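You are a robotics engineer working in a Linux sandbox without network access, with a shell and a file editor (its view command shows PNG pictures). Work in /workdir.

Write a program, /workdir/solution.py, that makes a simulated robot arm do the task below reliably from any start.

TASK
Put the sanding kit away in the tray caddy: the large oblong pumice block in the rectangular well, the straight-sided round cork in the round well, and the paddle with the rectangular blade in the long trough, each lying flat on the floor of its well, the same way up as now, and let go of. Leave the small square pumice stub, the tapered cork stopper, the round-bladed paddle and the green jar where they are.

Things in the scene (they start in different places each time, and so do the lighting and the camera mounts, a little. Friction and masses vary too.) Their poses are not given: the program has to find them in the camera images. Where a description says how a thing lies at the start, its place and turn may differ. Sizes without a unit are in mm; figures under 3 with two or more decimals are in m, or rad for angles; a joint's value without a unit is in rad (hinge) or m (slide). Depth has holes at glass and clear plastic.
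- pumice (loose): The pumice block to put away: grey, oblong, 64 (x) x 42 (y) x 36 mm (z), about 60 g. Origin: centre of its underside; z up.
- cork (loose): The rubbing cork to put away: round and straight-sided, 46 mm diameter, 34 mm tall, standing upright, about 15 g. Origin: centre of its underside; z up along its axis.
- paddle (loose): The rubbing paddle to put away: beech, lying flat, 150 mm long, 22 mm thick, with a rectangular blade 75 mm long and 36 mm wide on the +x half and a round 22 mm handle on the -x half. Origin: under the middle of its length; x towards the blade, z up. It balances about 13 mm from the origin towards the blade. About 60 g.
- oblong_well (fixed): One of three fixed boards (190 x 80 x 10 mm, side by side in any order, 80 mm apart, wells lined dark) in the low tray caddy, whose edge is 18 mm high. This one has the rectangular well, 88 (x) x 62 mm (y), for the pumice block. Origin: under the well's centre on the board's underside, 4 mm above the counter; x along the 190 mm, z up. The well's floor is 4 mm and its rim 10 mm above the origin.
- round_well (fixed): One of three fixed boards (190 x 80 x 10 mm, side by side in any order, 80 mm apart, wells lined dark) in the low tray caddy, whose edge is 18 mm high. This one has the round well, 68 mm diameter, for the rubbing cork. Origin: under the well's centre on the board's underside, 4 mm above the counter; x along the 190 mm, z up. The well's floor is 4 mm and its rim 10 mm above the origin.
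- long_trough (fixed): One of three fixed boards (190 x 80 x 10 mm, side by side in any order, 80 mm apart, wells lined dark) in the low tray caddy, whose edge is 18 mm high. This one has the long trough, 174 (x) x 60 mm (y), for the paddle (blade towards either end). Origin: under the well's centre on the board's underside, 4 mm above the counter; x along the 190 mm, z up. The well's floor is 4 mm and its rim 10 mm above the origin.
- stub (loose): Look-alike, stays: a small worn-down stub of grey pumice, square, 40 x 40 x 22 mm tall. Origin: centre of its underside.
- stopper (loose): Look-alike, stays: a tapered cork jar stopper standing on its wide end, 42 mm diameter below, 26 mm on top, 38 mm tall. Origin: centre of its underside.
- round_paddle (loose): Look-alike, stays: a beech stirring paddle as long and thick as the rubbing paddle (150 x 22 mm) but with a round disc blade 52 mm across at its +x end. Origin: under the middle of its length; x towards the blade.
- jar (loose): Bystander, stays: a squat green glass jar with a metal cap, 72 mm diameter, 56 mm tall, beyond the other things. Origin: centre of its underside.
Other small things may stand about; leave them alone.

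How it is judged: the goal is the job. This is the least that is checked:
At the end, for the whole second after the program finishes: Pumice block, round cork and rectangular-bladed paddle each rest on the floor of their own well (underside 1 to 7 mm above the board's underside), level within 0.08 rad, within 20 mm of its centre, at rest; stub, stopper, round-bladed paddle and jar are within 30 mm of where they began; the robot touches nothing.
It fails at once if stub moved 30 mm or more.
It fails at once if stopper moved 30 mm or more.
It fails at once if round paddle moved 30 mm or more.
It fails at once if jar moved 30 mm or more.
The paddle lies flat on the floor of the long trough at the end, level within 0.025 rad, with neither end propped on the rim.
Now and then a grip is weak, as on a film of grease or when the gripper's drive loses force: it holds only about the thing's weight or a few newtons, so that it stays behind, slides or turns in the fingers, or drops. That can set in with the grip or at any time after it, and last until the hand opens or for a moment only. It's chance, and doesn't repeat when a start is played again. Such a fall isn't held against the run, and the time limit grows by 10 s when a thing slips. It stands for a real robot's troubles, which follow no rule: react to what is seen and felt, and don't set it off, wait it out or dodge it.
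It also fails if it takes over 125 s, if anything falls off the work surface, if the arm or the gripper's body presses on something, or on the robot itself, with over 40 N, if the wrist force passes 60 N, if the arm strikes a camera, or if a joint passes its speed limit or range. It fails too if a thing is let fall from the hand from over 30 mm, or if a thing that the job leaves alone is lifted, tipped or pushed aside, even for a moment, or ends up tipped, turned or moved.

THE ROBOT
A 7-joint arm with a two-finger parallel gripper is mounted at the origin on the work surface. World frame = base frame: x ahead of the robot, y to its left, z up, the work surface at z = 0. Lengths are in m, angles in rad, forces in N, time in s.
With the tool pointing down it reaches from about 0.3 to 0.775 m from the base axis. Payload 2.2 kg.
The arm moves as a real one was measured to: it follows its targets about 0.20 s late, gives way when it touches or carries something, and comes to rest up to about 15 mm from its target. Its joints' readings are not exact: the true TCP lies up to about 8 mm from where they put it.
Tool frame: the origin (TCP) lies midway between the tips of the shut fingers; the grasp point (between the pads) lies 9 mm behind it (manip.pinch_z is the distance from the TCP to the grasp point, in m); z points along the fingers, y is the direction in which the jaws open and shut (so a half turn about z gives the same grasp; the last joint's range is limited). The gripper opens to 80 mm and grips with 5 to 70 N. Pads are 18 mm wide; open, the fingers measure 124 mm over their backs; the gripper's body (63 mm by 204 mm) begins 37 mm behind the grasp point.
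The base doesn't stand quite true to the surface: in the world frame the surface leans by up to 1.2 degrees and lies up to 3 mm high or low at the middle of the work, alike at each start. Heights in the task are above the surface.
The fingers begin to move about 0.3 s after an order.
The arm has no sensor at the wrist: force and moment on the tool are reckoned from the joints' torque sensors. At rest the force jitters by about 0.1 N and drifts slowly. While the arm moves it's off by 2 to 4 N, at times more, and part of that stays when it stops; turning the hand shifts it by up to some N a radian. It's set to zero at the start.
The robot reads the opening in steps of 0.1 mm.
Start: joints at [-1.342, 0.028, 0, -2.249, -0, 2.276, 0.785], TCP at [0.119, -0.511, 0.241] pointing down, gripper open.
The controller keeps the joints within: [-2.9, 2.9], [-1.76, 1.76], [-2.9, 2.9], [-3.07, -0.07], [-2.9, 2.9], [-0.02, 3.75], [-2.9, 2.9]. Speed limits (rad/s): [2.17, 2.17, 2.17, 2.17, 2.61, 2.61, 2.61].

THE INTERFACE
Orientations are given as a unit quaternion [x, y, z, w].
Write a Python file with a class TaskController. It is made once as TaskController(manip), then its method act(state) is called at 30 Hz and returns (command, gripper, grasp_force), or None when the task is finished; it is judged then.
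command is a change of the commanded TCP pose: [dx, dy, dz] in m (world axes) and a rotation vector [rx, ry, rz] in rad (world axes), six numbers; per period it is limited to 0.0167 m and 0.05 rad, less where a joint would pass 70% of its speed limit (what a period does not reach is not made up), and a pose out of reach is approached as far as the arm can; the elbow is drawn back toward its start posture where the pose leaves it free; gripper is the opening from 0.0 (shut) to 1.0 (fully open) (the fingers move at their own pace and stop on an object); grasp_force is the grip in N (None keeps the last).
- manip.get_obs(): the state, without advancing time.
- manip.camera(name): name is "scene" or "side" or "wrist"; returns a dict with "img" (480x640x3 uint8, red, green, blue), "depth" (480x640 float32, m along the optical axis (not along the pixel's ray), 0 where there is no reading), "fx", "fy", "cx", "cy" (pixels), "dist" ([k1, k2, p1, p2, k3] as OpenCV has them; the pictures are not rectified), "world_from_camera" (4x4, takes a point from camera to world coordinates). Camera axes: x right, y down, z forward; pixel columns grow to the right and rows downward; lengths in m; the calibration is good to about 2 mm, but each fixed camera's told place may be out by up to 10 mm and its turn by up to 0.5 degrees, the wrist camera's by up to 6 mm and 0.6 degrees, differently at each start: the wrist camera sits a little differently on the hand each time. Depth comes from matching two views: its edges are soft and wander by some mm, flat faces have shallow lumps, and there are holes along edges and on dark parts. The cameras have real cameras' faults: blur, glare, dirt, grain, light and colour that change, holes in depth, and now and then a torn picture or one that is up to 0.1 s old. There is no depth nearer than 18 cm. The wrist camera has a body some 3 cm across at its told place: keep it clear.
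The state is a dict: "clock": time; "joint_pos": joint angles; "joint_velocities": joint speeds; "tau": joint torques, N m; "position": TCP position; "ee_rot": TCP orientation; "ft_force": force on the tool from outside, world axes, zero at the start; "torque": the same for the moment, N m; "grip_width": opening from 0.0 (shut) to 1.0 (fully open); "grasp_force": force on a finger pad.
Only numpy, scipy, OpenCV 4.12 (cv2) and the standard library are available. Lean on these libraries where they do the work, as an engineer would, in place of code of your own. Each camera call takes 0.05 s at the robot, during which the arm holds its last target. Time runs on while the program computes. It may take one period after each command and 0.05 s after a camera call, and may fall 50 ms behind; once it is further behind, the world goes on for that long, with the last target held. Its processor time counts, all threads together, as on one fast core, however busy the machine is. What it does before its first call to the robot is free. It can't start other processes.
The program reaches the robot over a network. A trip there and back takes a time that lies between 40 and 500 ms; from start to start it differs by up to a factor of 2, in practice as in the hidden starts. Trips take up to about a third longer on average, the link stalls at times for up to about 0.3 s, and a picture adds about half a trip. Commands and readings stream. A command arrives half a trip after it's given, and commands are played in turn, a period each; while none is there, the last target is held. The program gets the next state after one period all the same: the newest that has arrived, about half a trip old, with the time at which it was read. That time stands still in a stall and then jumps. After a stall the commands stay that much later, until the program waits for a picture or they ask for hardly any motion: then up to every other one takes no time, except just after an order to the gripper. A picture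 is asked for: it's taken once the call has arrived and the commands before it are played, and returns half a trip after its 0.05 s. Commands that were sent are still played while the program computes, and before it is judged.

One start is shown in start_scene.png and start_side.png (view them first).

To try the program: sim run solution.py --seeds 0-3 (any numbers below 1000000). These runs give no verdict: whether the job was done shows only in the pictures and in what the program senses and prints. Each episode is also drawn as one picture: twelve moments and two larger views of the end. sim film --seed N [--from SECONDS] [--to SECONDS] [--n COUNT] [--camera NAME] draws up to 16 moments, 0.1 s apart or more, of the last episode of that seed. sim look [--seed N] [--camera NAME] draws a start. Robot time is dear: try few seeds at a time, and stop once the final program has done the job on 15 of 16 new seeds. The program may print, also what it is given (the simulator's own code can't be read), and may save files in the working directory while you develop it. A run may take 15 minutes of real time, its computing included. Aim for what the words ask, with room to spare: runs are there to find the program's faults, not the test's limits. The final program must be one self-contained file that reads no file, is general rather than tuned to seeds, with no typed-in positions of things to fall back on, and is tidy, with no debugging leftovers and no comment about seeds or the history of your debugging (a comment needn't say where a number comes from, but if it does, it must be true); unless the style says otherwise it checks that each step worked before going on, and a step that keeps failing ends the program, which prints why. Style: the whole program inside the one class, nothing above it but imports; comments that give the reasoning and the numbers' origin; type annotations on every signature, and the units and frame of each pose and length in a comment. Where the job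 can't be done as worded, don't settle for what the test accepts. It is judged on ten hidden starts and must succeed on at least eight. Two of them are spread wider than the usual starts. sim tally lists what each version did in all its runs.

View /workdir/start_scene.png

View /workdir/start_side.png

```bash
cd /workdir; ls -la; sim --help; sim run --help; nproc; python -V; python -c "import scipy, numpy; print(scipy.__version__, numpy.__version__)"
```

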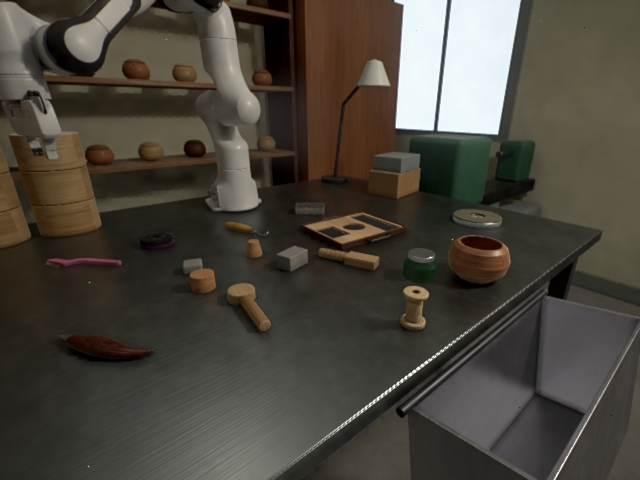

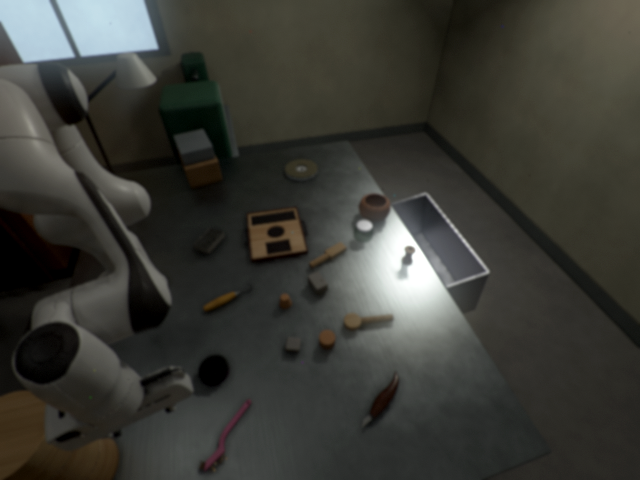

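```text
total 676
drwxr-xr-x  3 agent agent   4096 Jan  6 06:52 .
drwxr-xr-x 23 root  root    4096 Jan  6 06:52 ..
drwxr-xr-x  2 agent agent   4096 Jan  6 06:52 pics
-rw-r--r--  1 agent agent 342048 Jan  1  1970 start_scene.png
-rw-r--r--  1 agent agent 334532 Jan  1  1970 start_side.png
usage: sim [-h] {run,look,film,tally} ...

positional arguments:
  {run,look,film,tally}

options:
  -h, --help            show this help message and exit
usage: sim run [-h] [--seeds SEEDS] [--film] program

positional arguments:
  program

options:
  -h, --help     show this help message and exit
  --seeds SEEDS
  --film
4
Python 3.13.15
1.16.1 2.3.5
```

```bash
cd /workdir; sim look --help; sim film --help; sim tally; for s in 1 2 3; do sim look --seed $s; done; sim look --seed 1 --camera wrist; ls pics
```

```text
usage: sim look [-h] [--seed SEED] [--camera CAMERA]

options:
  -h, --help       show this help message and exit
  --seed SEED
  --camera CAMERA
usage: sim film [-h] [--seed SEED] [--from START] [--to STOP] [--n N]
                [--camera CAMERA]

options:
  -h, --help       show this help message and exit
  --seed SEED
  --from START
  --to STOP
  --n N
  --camera CAMERA
no runs yet
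picture: /workdir/pics/look_1.png
picture: /workdir/pics/look_2.png
picture: /workdir/pics/look_3.png
picture: /workdir/pics/look_4.png
look_1.png
look_2.png
look_3.png
look_4.png
```

View /workdir/pics/look_1.png

View /workdir/pics/look_2.png

View /workdir/pics/look_3.png

View /workdir/pics/look_4.png

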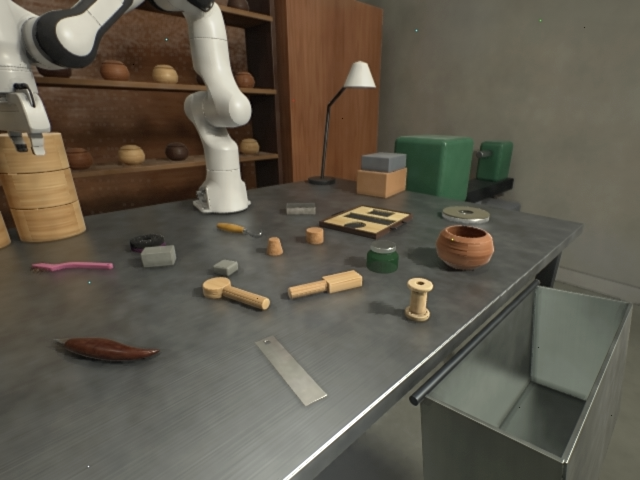

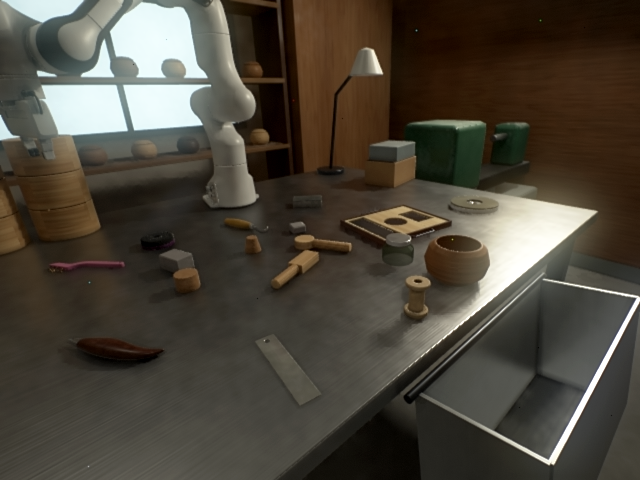

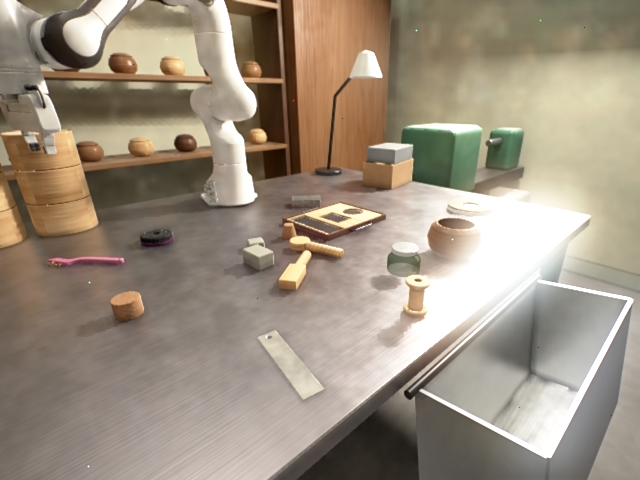

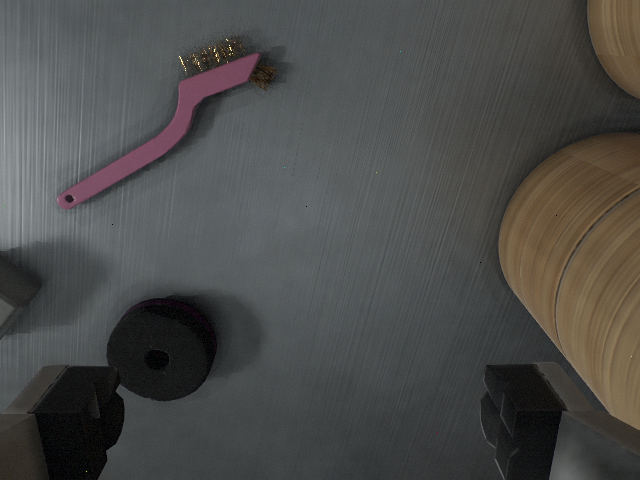

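```bash
mkdir -p /workdir/data; cd /workdir; cat > probe.py <<'E'
import numpy as np, pickle, time, os
from scipy.spatial.transform import Rotation as R
class TaskController:
    def __init__(s, manip):
        s.m=manip; s.g=s.run(); s.log=[]; s.pics=[]
    def act(s, st):
        s.st=st; s.log.append(dict(st, cmd=getattr(s,'p',None)))
        return next(s.g,None)
    def move(s,p,rot,v=0.3):
        p=np.array(p,float); d=p-s.p; rv=(rot*s.r.inv()).as_rotvec()
        n=int(max(np.linalg.norm(d)/v,np.linalg.norm(rv)/0.9)*1.5*30)+4
        u=np.linspace(0,1,n+1); u=3*u*u-2*u**3
        for k in np.diff(u):
            s.p=s.p+d*k
            yield np.r_[d*k,rv*k],1.0,20
        s.r=rot
    def wait(s,t):
        for _ in range(int(t*30)): yield np.zeros(6),1.0,20
    def snap(s,n):
        c=s.m.camera(n); s.pics.append((n,c,s.m.get_obs()))
    def run(s):
        s.p=np.array(s.st['position']); s.r=R.from_quat(s.st['ee_rot'])
        print(s.st, s.m.pinch_z, s.r.as_matrix(), [a for a in dir(s.m) if a[0]!='_'])
        for n in ['scene','side','wrist']:
            s.snap(n); c=s.pics[-1][1]; print(n,{k:v for k,v in c.items() if k not in('img','depth')}, s.m.get_obs()['clock'])
        down=R.from_euler('x',np.pi)
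        yield from s.move([0.3,-0.4,0.33],R.from_euler('z',-0.7)*down)
        for p in [[0.45,-0.2,0.35],[0.45,0.0,0.35],[0.45,0.2,0.35],[0.42,0.2,0.2],[0.5,0.0,0.2],[0.5,-0.15,0.2]]:
            yield from s.move(p,down); yield from s.wait(1.0)
            s.snap('wrist'); print(p,s.st['clock'],s.st['position'],(R.from_quat(s.st['ee_rot'])*down.inv()).as_rotvec(),s.st['ft_force'],s.st['joint_pos'])
        k=len(os.listdir('/workdir/data'))
        pickle.dump((s.pics,s.log),open(f'/workdir/data/p_{time.time():.3f}.pkl','wb'))
E
sim run probe.py --seeds 0; ls data
```

```text
seed 0: ran (16.63 s, 0.05 s of it while the program computed)
  peaks (forces smoothed over 0.04 s; joint_speed as a share of its limit): {'wrist_N': 1.33, 'joint_speed': 0.26}
  printed:
    {'clock': 0.0, 'joint_pos': array([-1.34210152e+00,  2.91578610e-02,  1.52459041e-04, -2.24863778e+00,
           -1.17632058e-07,  2.27618923e+00,  7.85403004e-01]), 'joint_velocities': array([-0.00213612, -0.00092859, -0.0018242 ,  0.00031677,  0.00098481,
            0.00346779,  0.0002234 ]), 'tau': array([-2.50220604e-01, -2.93427666e+01, -2.09342823e-01,  2.09984151e+01,
            4.79797366e-01,  2.29902397e+00,  2.35875640e-02]), 'position': array([ 0.11907072, -0.51118999,  0.24041614]), 'ee_rot': array([ 7.83214012e-01, -6.21751691e-01, -6.27731206e-04, -5.01096471e-04]), 'ft_force': array([0., 0., 0.]), 'torque': array([-0.00170309, -0.00110162, -0.00256172]), 'grasp_force': 0.0, 'grip_width': 1.000136645962733} 0.0088 [[ 2.26848881e-01 -9.73929903e-01 -3.60180596e-04]
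     [-9.73928645e-01 -2.26849167e-01  1.56551743e-03]
     [-1.60641091e-03 -4.34567735e-06 -9.99998710e-01]] ['MotionError', 'camera', 'get_obs', 'pinch_z']
    scene {'fx': 347.22, 'fy': 347.22, 'cx': 337.1933333333333, 'cy': 243.21333333333334, 'dist': array([0., 0., 0., 0., 0.]), 'world_from_camera': array([[ 0.68925958,  0.29464567, -0.66189513,  1.14304693],
           [ 0.72443479, -0.2667282 ,  0.63564951, -0.56201056],
           [ 0.01074528, -0.91762738, -0.39729654,  0.37107659],
           [ 0.        ,  0.        ,  0.        ,  1.        ]])} 0.1083
    side {'fx': 334.0, 'fy': 334.0, 'cx': 323.2142857142857, 'cy': 246.92857142857142, 'dist': array([-0.0299,  0.    ,  0.    ,  0.    ,  0.    ]), 'world_from_camera': array([[ 0.96608574, -0.18482844,  0.18032415,  0.38717766],
           [-0.25807661, -0.71450322,  0.65029349, -0.77362472],
           [ 0.00864945, -0.67477671, -0.73797126,  0.87197576],
           [ 0.        ,  0.        ,  0.        ,  1.        ]])} 0.2583
    wrist {'fx': 489.59, 'fy': 489.59, 'cx': 316.41, 'cy': 217.19, 'dist': array([0., 0., 0., 0., 0.]), 'world_from_camera': array([[-0.97396815, -0.21484693, -0.07229691,  0.13686222],
           [-0.22668159,  0.92136702,  0.31575033, -0.57899151],
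           [-0.001226  ,  0.32391915, -0.94608397,  0.33107696],
           [ 0.        ,  0.        ,  0.        ,  1.        ]])} 0.4583
    [0.45, -0.2, 0.35] 4.0833 [ 0.44865652 -0.19925145  0.34671453] [-0.01038845 -0.00908748 -0.01272599] [-10.19157216  -4.19685124  -0.94835492] [-0.64901432 -0.20259593  0.22053867 -2.2220426   0.04289815  2.03643568
      0.34652502]
    [0.45, 0.0, 0.35] 6.375 [4.54375083e-01 2.80146652e-04 3.48197981e-01] [ 0.00879225 -0.0024425   0.01160117] [-8.54366714 -4.52231268 -1.83728853] [-0.26068308 -0.31355145  0.23817268 -2.32234502  0.09063308  2.01759368
      0.70099131]
    [0.45, 0.2, 0.35] 8.6667 [0.44514228 0.19840956 0.34712378] [0.00985478 0.00518456 0.00941955] [-8.65147527 -3.70244714 -0.45314382] [ 0.13040262 -0.20837865  0.26882286 -2.22080337  0.07326009  2.01759529
      1.13789064]
    [0.42, 0.2, 0.2] 10.6833 [0.41860385 0.19976894 0.198842  ] [0.00608049 0.0200783  0.00727142] [-9.71707887 -5.86223216  1.58862903] [ 0.28072388 -0.05963095  0.16137063 -2.4792113   0.03511162  2.4044411
      1.19367812]
    [0.5, 0.0, 0.2] 13.0833 [0.49520508 0.00220251 0.19859468] [ 0.00544242 -0.00060357 -0.01594118] [-9.79362106 -2.87781939 -0.32082639] [ 0.09378487  0.01892678 -0.09064454 -2.38809651  0.0106718   2.40758138
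      0.79657377]
    [0.5, -0.15, 0.2] 15.0917 [ 0.49724699 -0.14833407  0.19803859] [-0.00721926 -0.01093563 -0.00972524] [-10.33393663  -4.81061742  -1.0644808 ] [-0.14723403  0.07802226 -0.14191092 -2.31695532  0.01067194  2.40668814
      0.49859963]
seed 0 drawn, picture: /workdir/pics/film_1_0.png
1 run
p_1799218404.320.pkl
```

```bash
cd /workdir; cat > v.py <<'E'
import pickle,glob,sys,cv2,numpy as np
def cloud(c):
    h,w=c['depth'].shape
    u,v=np.meshgrid(np.arange(w),np.arange(h))
    K=np.array([[c['fx'],0,c['cx']],[0,c['fy'],c['cy']],[0,0,1]])
    n=cv2.undistortPoints(np.stack([u,v],-1).reshape(-1,1,2).astype(np.float32),K,np.array(c['dist'])).reshape(h,w,2)
    P=np.concatenate([n,np.ones((h,w,1))],-1)*c['depth'][...,None]
    T=c['world_from_camera']; return P@T[:3,:3].T+T[:3,3]
def hv(c):
    P=cloud(c); ok=c['depth']>0
    m=ok&(abs(P[...,2])<0.03)&(P[...,0]>0.2)&(P[...,0]<0.8)&(abs(P[...,1])<0.5)
    for t in (0.01,0.005,0.003,0.003):
        A=np.c_[P[m][:,:2],np.ones(m.sum())]; k=np.linalg.lstsq(A,P[m][:,2],rcond=None)[0]
        H=P[...,2]-P[...,:2]@k[:2]-k[2]; m=ok&(abs(H)<t)&(P[...,0]>0.2)&(P[...,0]<0.8)&(abs(P[...,1])<0.5)
    print(k,H[m].std())
    im=cv2.applyColorMap(np.clip((H+0.008)/0.05*255,0,255).astype(np.uint8),cv2.COLORMAP_TURBO); im[~ok]=0
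    return np.hstack([c['img'][...,::-1],im])
if __name__=='__main__':
    pics,log=pickle.load(open(sorted(glob.glob('data/*.pkl'))[-1],'rb'))
    I=[hv(c) for n,c,s in pics]
    cv2.imwrite('a.png',np.vstack(I[0:2]));cv2.imwrite('b.png',np.vstack(I[3:6]));cv2.imwrite('c.png',np.vstack(I[6:9]))
    from scipy.spatial.transform import Rotation as R
    for n,c,s in pics[2:]:
        T=np.eye(4);T[:3,:3]=R.from_quat(s['ee_rot']).as_matrix();T[:3,3]=s['position']
        print((np.linalg.inv(T)@c['world_from_camera'])[:3].round(4).ravel())
E
python v.py
```

View /workdir/a.png

View /workdir/b.png

View /workdir/c.png

```text
[0.00116082 0.00885649 0.01133466] 0.0012478692751495984
[ 0.00017759  0.00759326 -0.00396909] 0.0015808736094542332
[ 0.0131031  -0.01322076 -0.01010974] 0.0007598374459749724
[ 0.0179952  -0.00431017 -0.00713597] 0.0008871675520771645
[ 0.02525649  0.00489943 -0.00875508] 0.0009917019166353223
[ 0.04588939  0.01309259 -0.01722088] 0.001455746075898761
[ 0.07551065  0.02507271 -0.02851826] 0.0015846604025993045
[ 0.02509826  0.00704857 -0.01035322] 0.0007242957056190069
[ 0.02161732  0.00035582 -0.00894502] 0.0007175847693198553
[-2.000e-04 -9.466e-01 -3.224e-01  6.990e-02  1.000e+00  2.000e-04
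 -1.200e-03 -1.900e-03  1.200e-03 -3.224e-01  9.466e-01 -9.080e-02]
[-4.000e-04 -9.465e-01 -3.228e-01  6.990e-02  1.000e+00 -3.000e-04
 -3.000e-04 -1.900e-03  2.000e-04 -3.228e-01  9.465e-01 -9.070e-02]
[ 3.000e-04 -9.465e-01 -3.226e-01  7.010e-02  1.000e+00  1.000e-04
  6.000e-04 -1.900e-03 -6.000e-04 -3.226e-01  9.465e-01 -9.070e-02]
[-2.000e-04 -9.467e-01 -3.223e-01  6.990e-02  1.000e+00  2.000e-04
 -1.200e-03 -2.000e-03  1.200e-03 -3.223e-01  9.466e-01 -9.080e-02]
[-2.000e-04 -9.466e-01 -3.224e-01  6.990e-02  1.000e+00  2.000e-04
 -1.200e-03 -1.900e-03  1.200e-03 -3.224e-01  9.466e-01 -9.080e-02]
[-1.000e-04 -9.466e-01 -3.224e-01  6.990e-02  1.000e+00  3.000e-04
 -1.200e-03 -2.000e-03  1.200e-03 -3.224e-01  9.466e-01 -9.080e-02]
[-2.000e-04 -9.466e-01 -3.225e-01  6.990e-02  1.000e+00  1.000e-04
 -9.000e-04 -1.900e-03  9.000e-04 -3.225e-01  9.466e-01 -9.080e-02]
```

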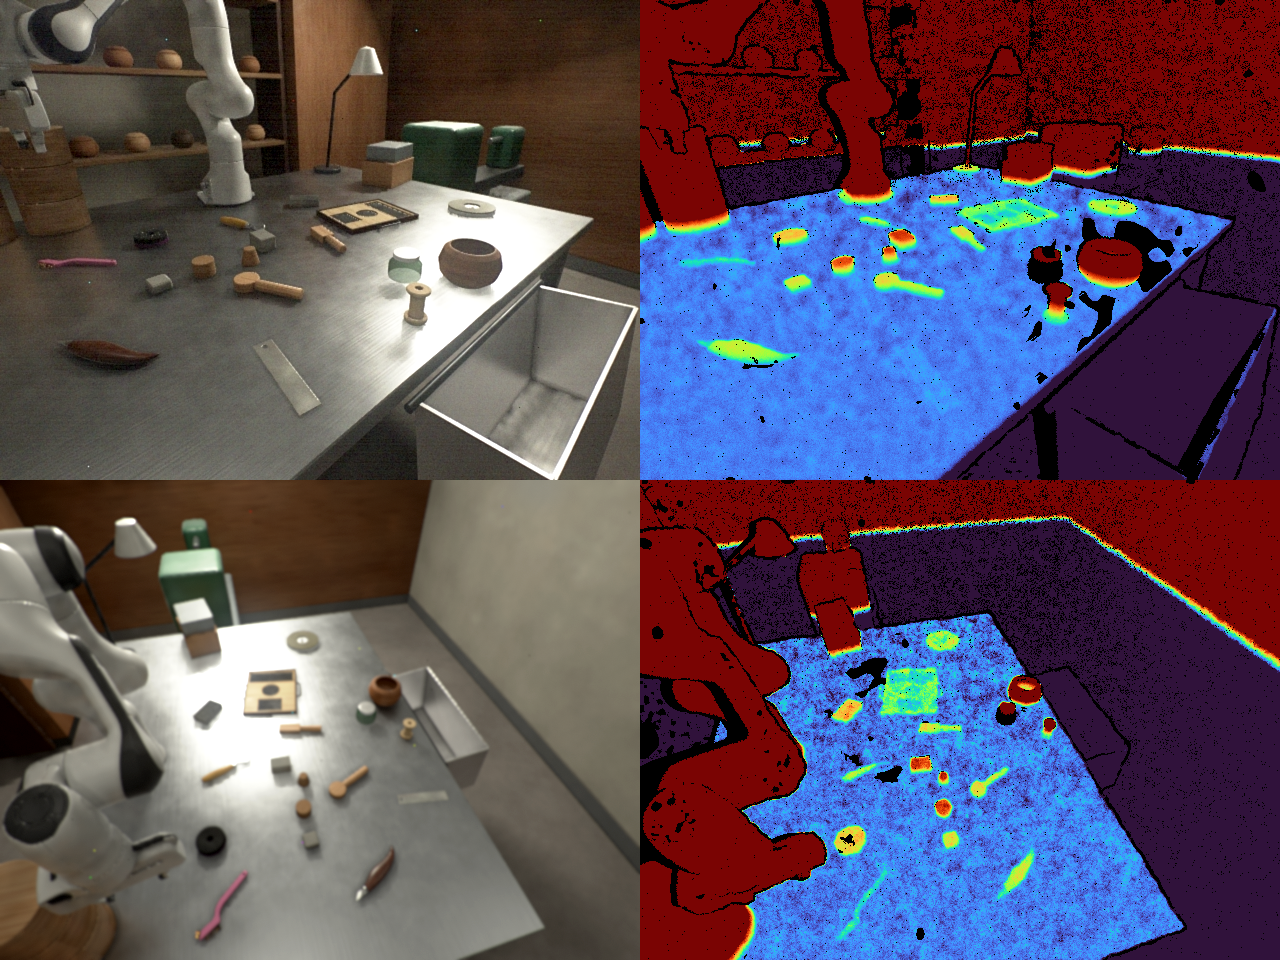

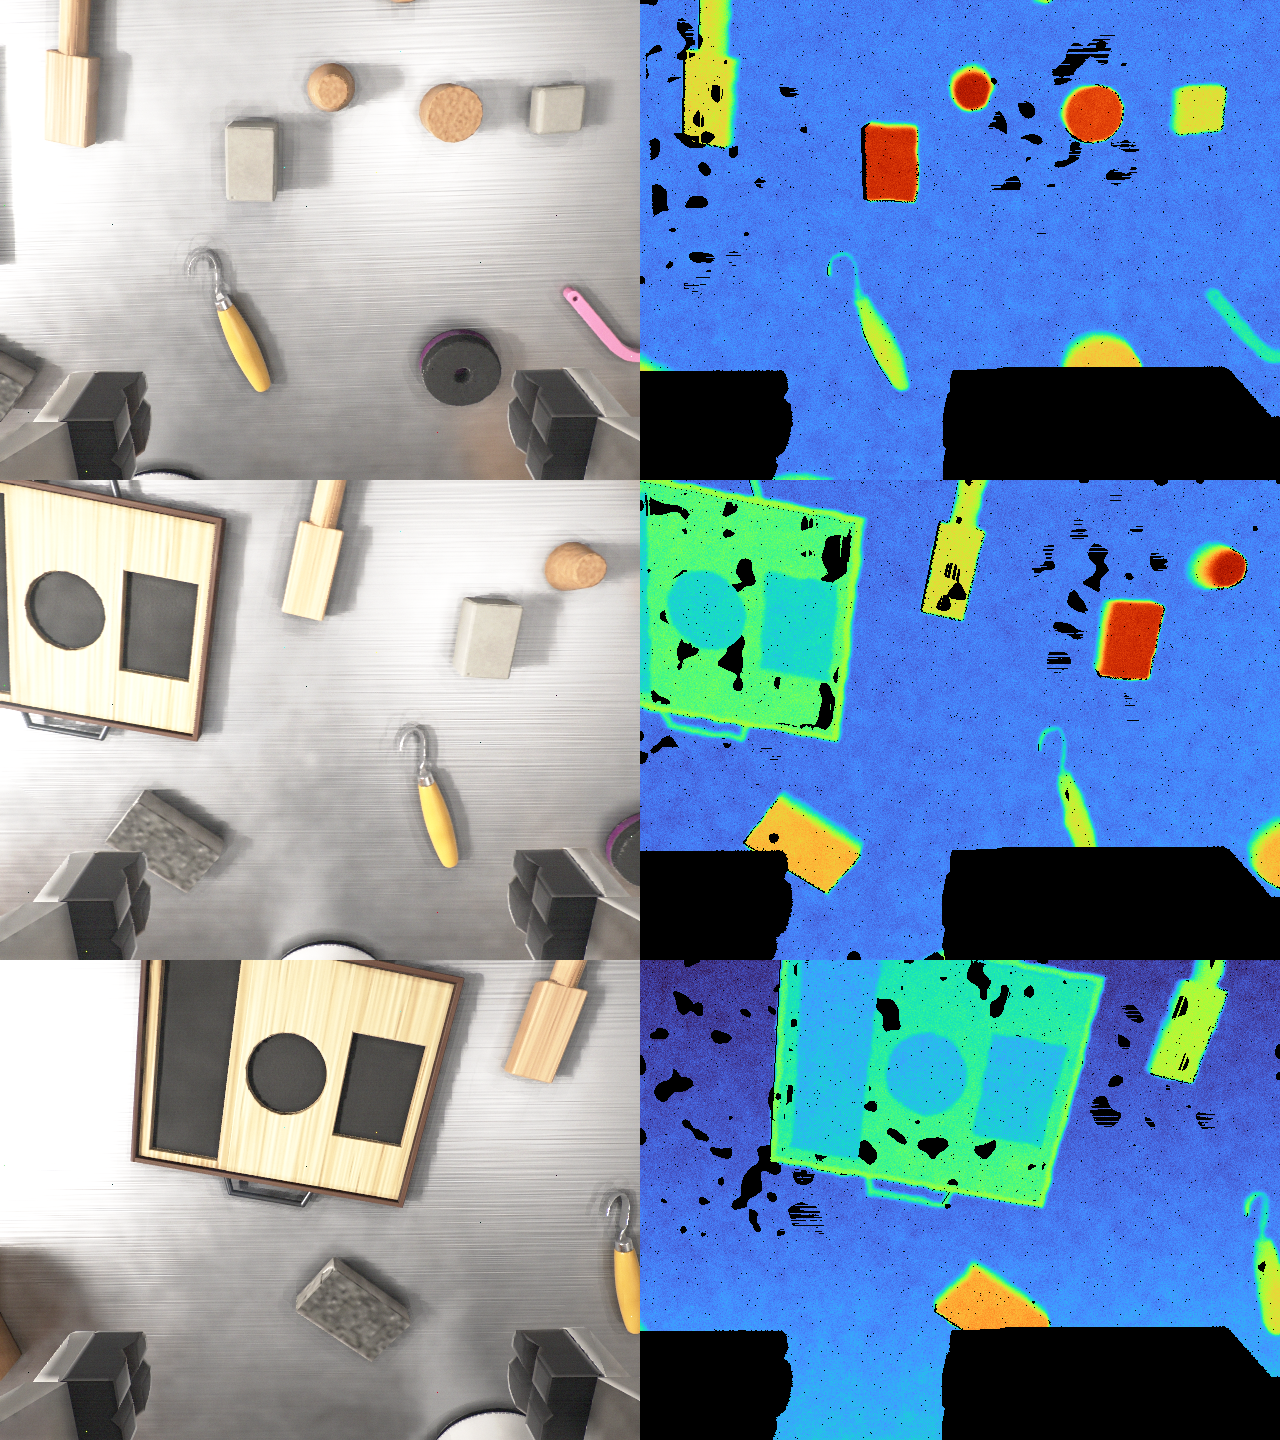

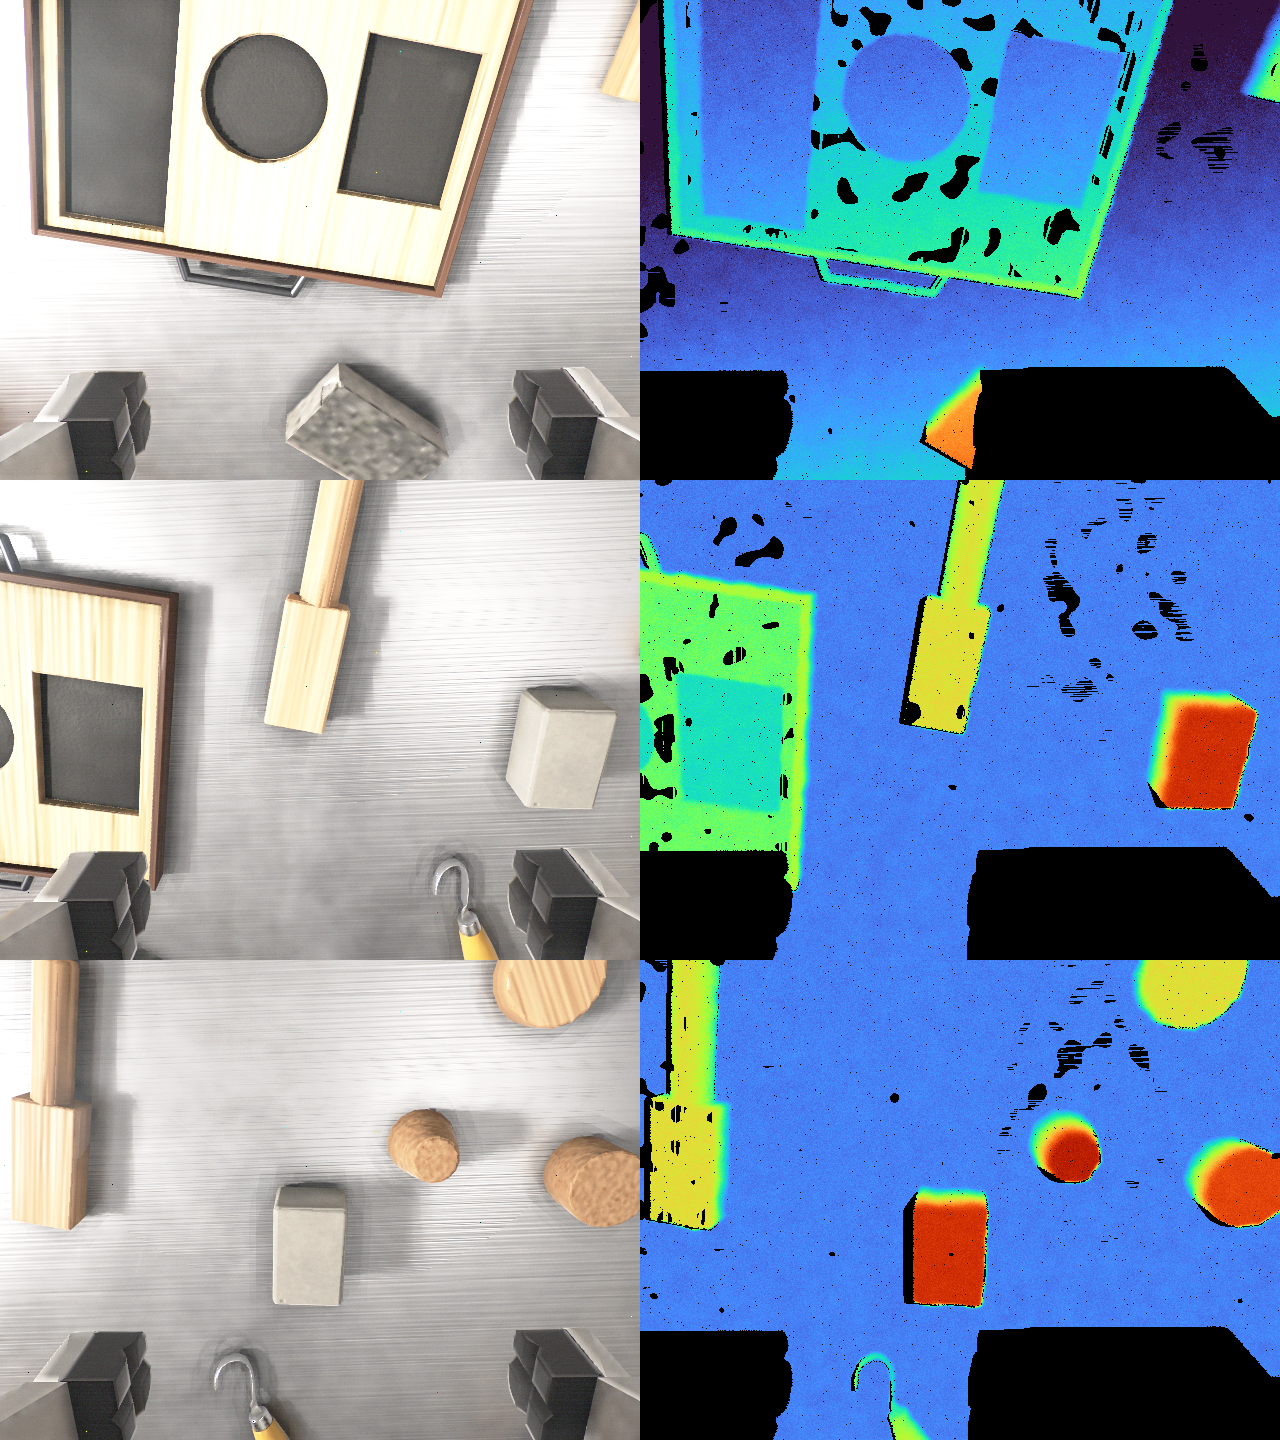

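```bash
cd /workdir; python -c "import matplotlib; print(matplotlib.__version__)"; cat > l.py <<'E'
import pickle,glob,numpy as np,cv2
np.set_printoptions(precision=1,suppress=True,linewidth=150)
pics,log=pickle.load(open(sorted(glob.glob('data/*.pkl'))[-1],'rb'))
for s in log[235:440:3]:
    print(round(s['clock'],3),s['cmd']*1e3,s['position']*1e3,s['ft_force'],np.abs(s['joint_velocities']).max().round(3))
W=[c for n,c,s in pics if n=='wrist']
m=np.mean([c['depth']==0 for c in W],0)
im=W[4]['img'][...,::-1].copy()
o=np.vstack([im[340:],cv2.cvtColor((m[340:]*255).astype(np.uint8),cv2.COLOR_GRAY2BGR)])
cv2.imwrite('a.png',cv2.resize(o,None,fx=2.5,fy=2.5,interpolation=cv2.INTER_NEAREST))
E
python l.py
```

View /workdir/a.png

```text
8.592 [450. 200. 350.] [445.2 198.4 347.1] [-8.6 -3.6 -0.4] 0.105
8.842 [449.9 200.  349.4] [445.1 198.4 347.1] [-8.6 -3.6 -0.4] 0.084
8.95 [448.1 200.  340.4] [445.1 198.4 347.1] [-8.7 -3.7 -0.4] 0.036
9.05 [444.6 200.  323.2] [445.1 198.5 346.7] [-8.9 -4.  -0.2] 0.053
9.15 [440.1 200.  300.5] [444.9 199.  344. ] [-8.5 -3.7  1.3] 0.132
9.25 [435. 200. 275.] [444.3 199.8 333.8] [-8.9 -4.3  2.6] 0.379
9.35 [429.9 200.  249.5] [441.9 200.3 314.9] [-7.3 -3.7  1. ] 0.543
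9.442 [425.4 200.  226.8] [438.2 200.7 292.9] [-10.3  -3.8   0.2] 0.648
9.542 [421.9 200.  209.6] [433.2 200.7 266.7] [-8.8 -5.1 -0.8] 0.687
9.642 [420.1 200.  200.6] [427.7 200.4 241.9] [-9.8 -5.8 -0.8] 0.533
9.742 [420. 200. 200.] [423.4 200.1 223.3] [-9.4 -5.7 -0.6] 0.454
9.842 [420. 200. 200.] [420.3 199.8 209.5] [-8.9 -5.3  0.5] 0.324
9.95 [420. 200. 200.] [418.2 199.5 200.7] [-9.6 -5.9  1.2] 0.128
10.05 [420. 200. 200.] [418.  199.6 198.4] [-10.2  -6.    1.2] 0.069
10.142 [420. 200. 200.] [418.3 199.7 198.6] [-9.9 -5.7  1.8] 0.065
10.25 [420. 200. 200.] [418.5 199.7 198.7] [-9.9 -5.9  1.6] 0.062
10.342 [420. 200. 200.] [418.6 199.7 198.7] [-9.8 -6.   1.6] 0.06
10.442 [420. 200. 200.] [418.6 199.8 198.8] [-9.8 -5.9  1.7] 0.058
10.55 [420. 200. 200.] [418.6 199.8 198.8] [-9.8 -5.8  1.6] 0.058
10.65 [420. 200. 200.] [418.6 199.8 198.8] [-9.8 -5.9  1.6] 0.055
10.95 [420.7 198.2 200. ] [418.6 199.8 198.9] [-9.8 -5.8  1.6] 0.031
11.042 [424.2 189.5 200. ] [418.6 199.8 198.9] [-9.8 -5.8  1.5] 0.016
11.15 [430.1 174.8 200. ] [419.  198.9 198.9] [-10.4  -5.2   1. ] 0.062
11.242 [437.8 155.4 200. ] [420.9 195.  199. ] [-11.1  -4.5  -0.1] 0.148
11.35 [446.9 132.8 200. ] [425.4 184.9 199. ] [-12.1  -2.8  -0.9] 0.27
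11.442 [456.7 108.3 200. ] [431.2 171.  199.1] [-10.8  -2.9  -1.4] 0.357
11.55 [466.6  83.4 200. ] [439.8 148.2 199.2] [-9.9 -2.  -1. ] 0.49
11.642 [476.2  59.4 200. ] [447.3 125.1 199.4] [-10.4  -2.7   0.3] 0.546
11.75 [484.9  37.7 200. ] [455.9  96.5 199.9] [-9.1 -4.3 -0.7] 0.56
11.85 [492.1  19.7 200. ] [464.3  71.3 200.7] [-9.  -4.2 -1.5] 0.53
11.942 [497.3   6.9 200. ] [472.1  50.2 201.3] [-7.7 -3.4 -1. ] 0.474
12.042 [499.8   0.5 200. ] [480.   30.2 201.4] [-9.2 -4.6 -1.9] 0.387
12.142 [500.  -0. 200.] [486.6  14.5 201. ] [-8.7 -4.5 -1. ] 0.278
12.242 [500.  -0. 200.] [491.3   4.5 200.2] [-9.4 -3.8 -0.8] 0.143
12.342 [500.  -0. 200.] [493.8   0.8 199.3] [-10.4  -2.7  -0.6] 0.06
12.442 [500.  -0. 200.] [494.7   0.7 198.7] [-10.8  -2.4  -0.6] 0.022
12.55 [500.  -0. 200.] [495.1   0.9 198.5] [-10.4  -2.7  -0.4] 0.006
12.65 [500.  -0. 200.] [495.1   1.3 198.5] [-10.4  -2.7  -0.5] 0.009
12.742 [500.  -0. 200.] [495.2   1.8 198.6] [-10.2  -2.7  -0.5] 0.015
12.842 [500.  -0. 200.] [495.2   2.2 198.6] [-9.9 -2.7 -0.5] 0.024
12.942 [500.  -0. 200.] [495.2   2.3 198.6] [-9.9 -2.9 -0.5] 0.029
13.05 [500.  -0. 200.] [495.2   2.2 198.6] [-9.8 -3.  -0.4] 0.029
13.292 [500.   -2.5 200. ] [495.2   2.1 198.6] [-9.9 -3.  -0.5] 0.019
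13.4 [500.  -14.5 200. ] [495.2   2.1 198.6] [-10.1  -2.8  -0.4] 0.011
13.5 [500.  -33.9 200. ] [495.2   0.8 198.6] [-10.2  -1.7  -0.3] 0.063
13.592 [500.  -57.8 200. ] [495.2  -4.1 198.6] [-9.4 -1.6 -0.5] 0.185
13.692 [500.  -83.6 200. ] [495.4 -16.8 198.8] [-9.2 -2.  -0.7] 0.343
13.792 [ 500.  -108.5  200. ] [495.6 -37.9 199.2] [-8.8 -2.2 -0.6] 0.473
13.9 [ 500.  -129.7  200. ] [495.5 -66.7 199.6] [-10.7  -1.2   0.1] 0.531
13.992 [ 500.  -144.5  200. ] [495.2 -92.  199.9] [-11.   -2.2   0.4] 0.512
14.092 [ 500. -150.  200.] [ 494.7 -117.1  200. ] [-10.6  -3.4  -0.6] 0.432
14.2 [ 500. -150.  200.] [ 494.5 -137.8  199.8] [-10.1  -4.4  -0.6] 0.284
14.292 [ 500. -150.  200.] [ 494.7 -147.8  199.3] [-10.3  -4.1  -0.6] 0.129
14.4 [ 500. -150.  200.] [ 495.5 -151.4  198.5] [-10.2  -4.2  -0.4] 0.036
14.5 [ 500. -150.  200.] [ 496.3 -150.6  198.1] [-10.3  -4.1  -0.2] 0.033
14.592 [ 500. -150.  200.] [ 496.9 -149.1  198. ] [-10.5  -4.7  -0.9] 0.042
14.692 [ 500. -150.  200.] [ 497.2 -148.1  198. ] [-10.3  -4.7  -1.2] 0.047
14.792 [ 500. -150.  200.] [ 497.3 -147.9  198.1] [-10.4  -4.9  -1.2] 0.051
14.892 [ 500. -150.  200.] [ 497.3 -148.1  198.1] [-10.3  -4.9  -1.1] 0.055
14.992 [ 500. -150.  200.] [ 497.3 -148.3  198.1] [-10.2  -4.8  -1.2] 0.053
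15.092 [ 500. -150.  200.] [ 497.2 -148.3  198. ] [-10.3  -4.8  -1.1] 0.048
Traceback (most recent call last):
  File "<string>", line 1, in <module>
    import matplotlib; print(matplotlib.__version__)
    ^^^^^^^^^^^^^^^^^
ModuleNotFoundError: No module named 'matplotlib'
```

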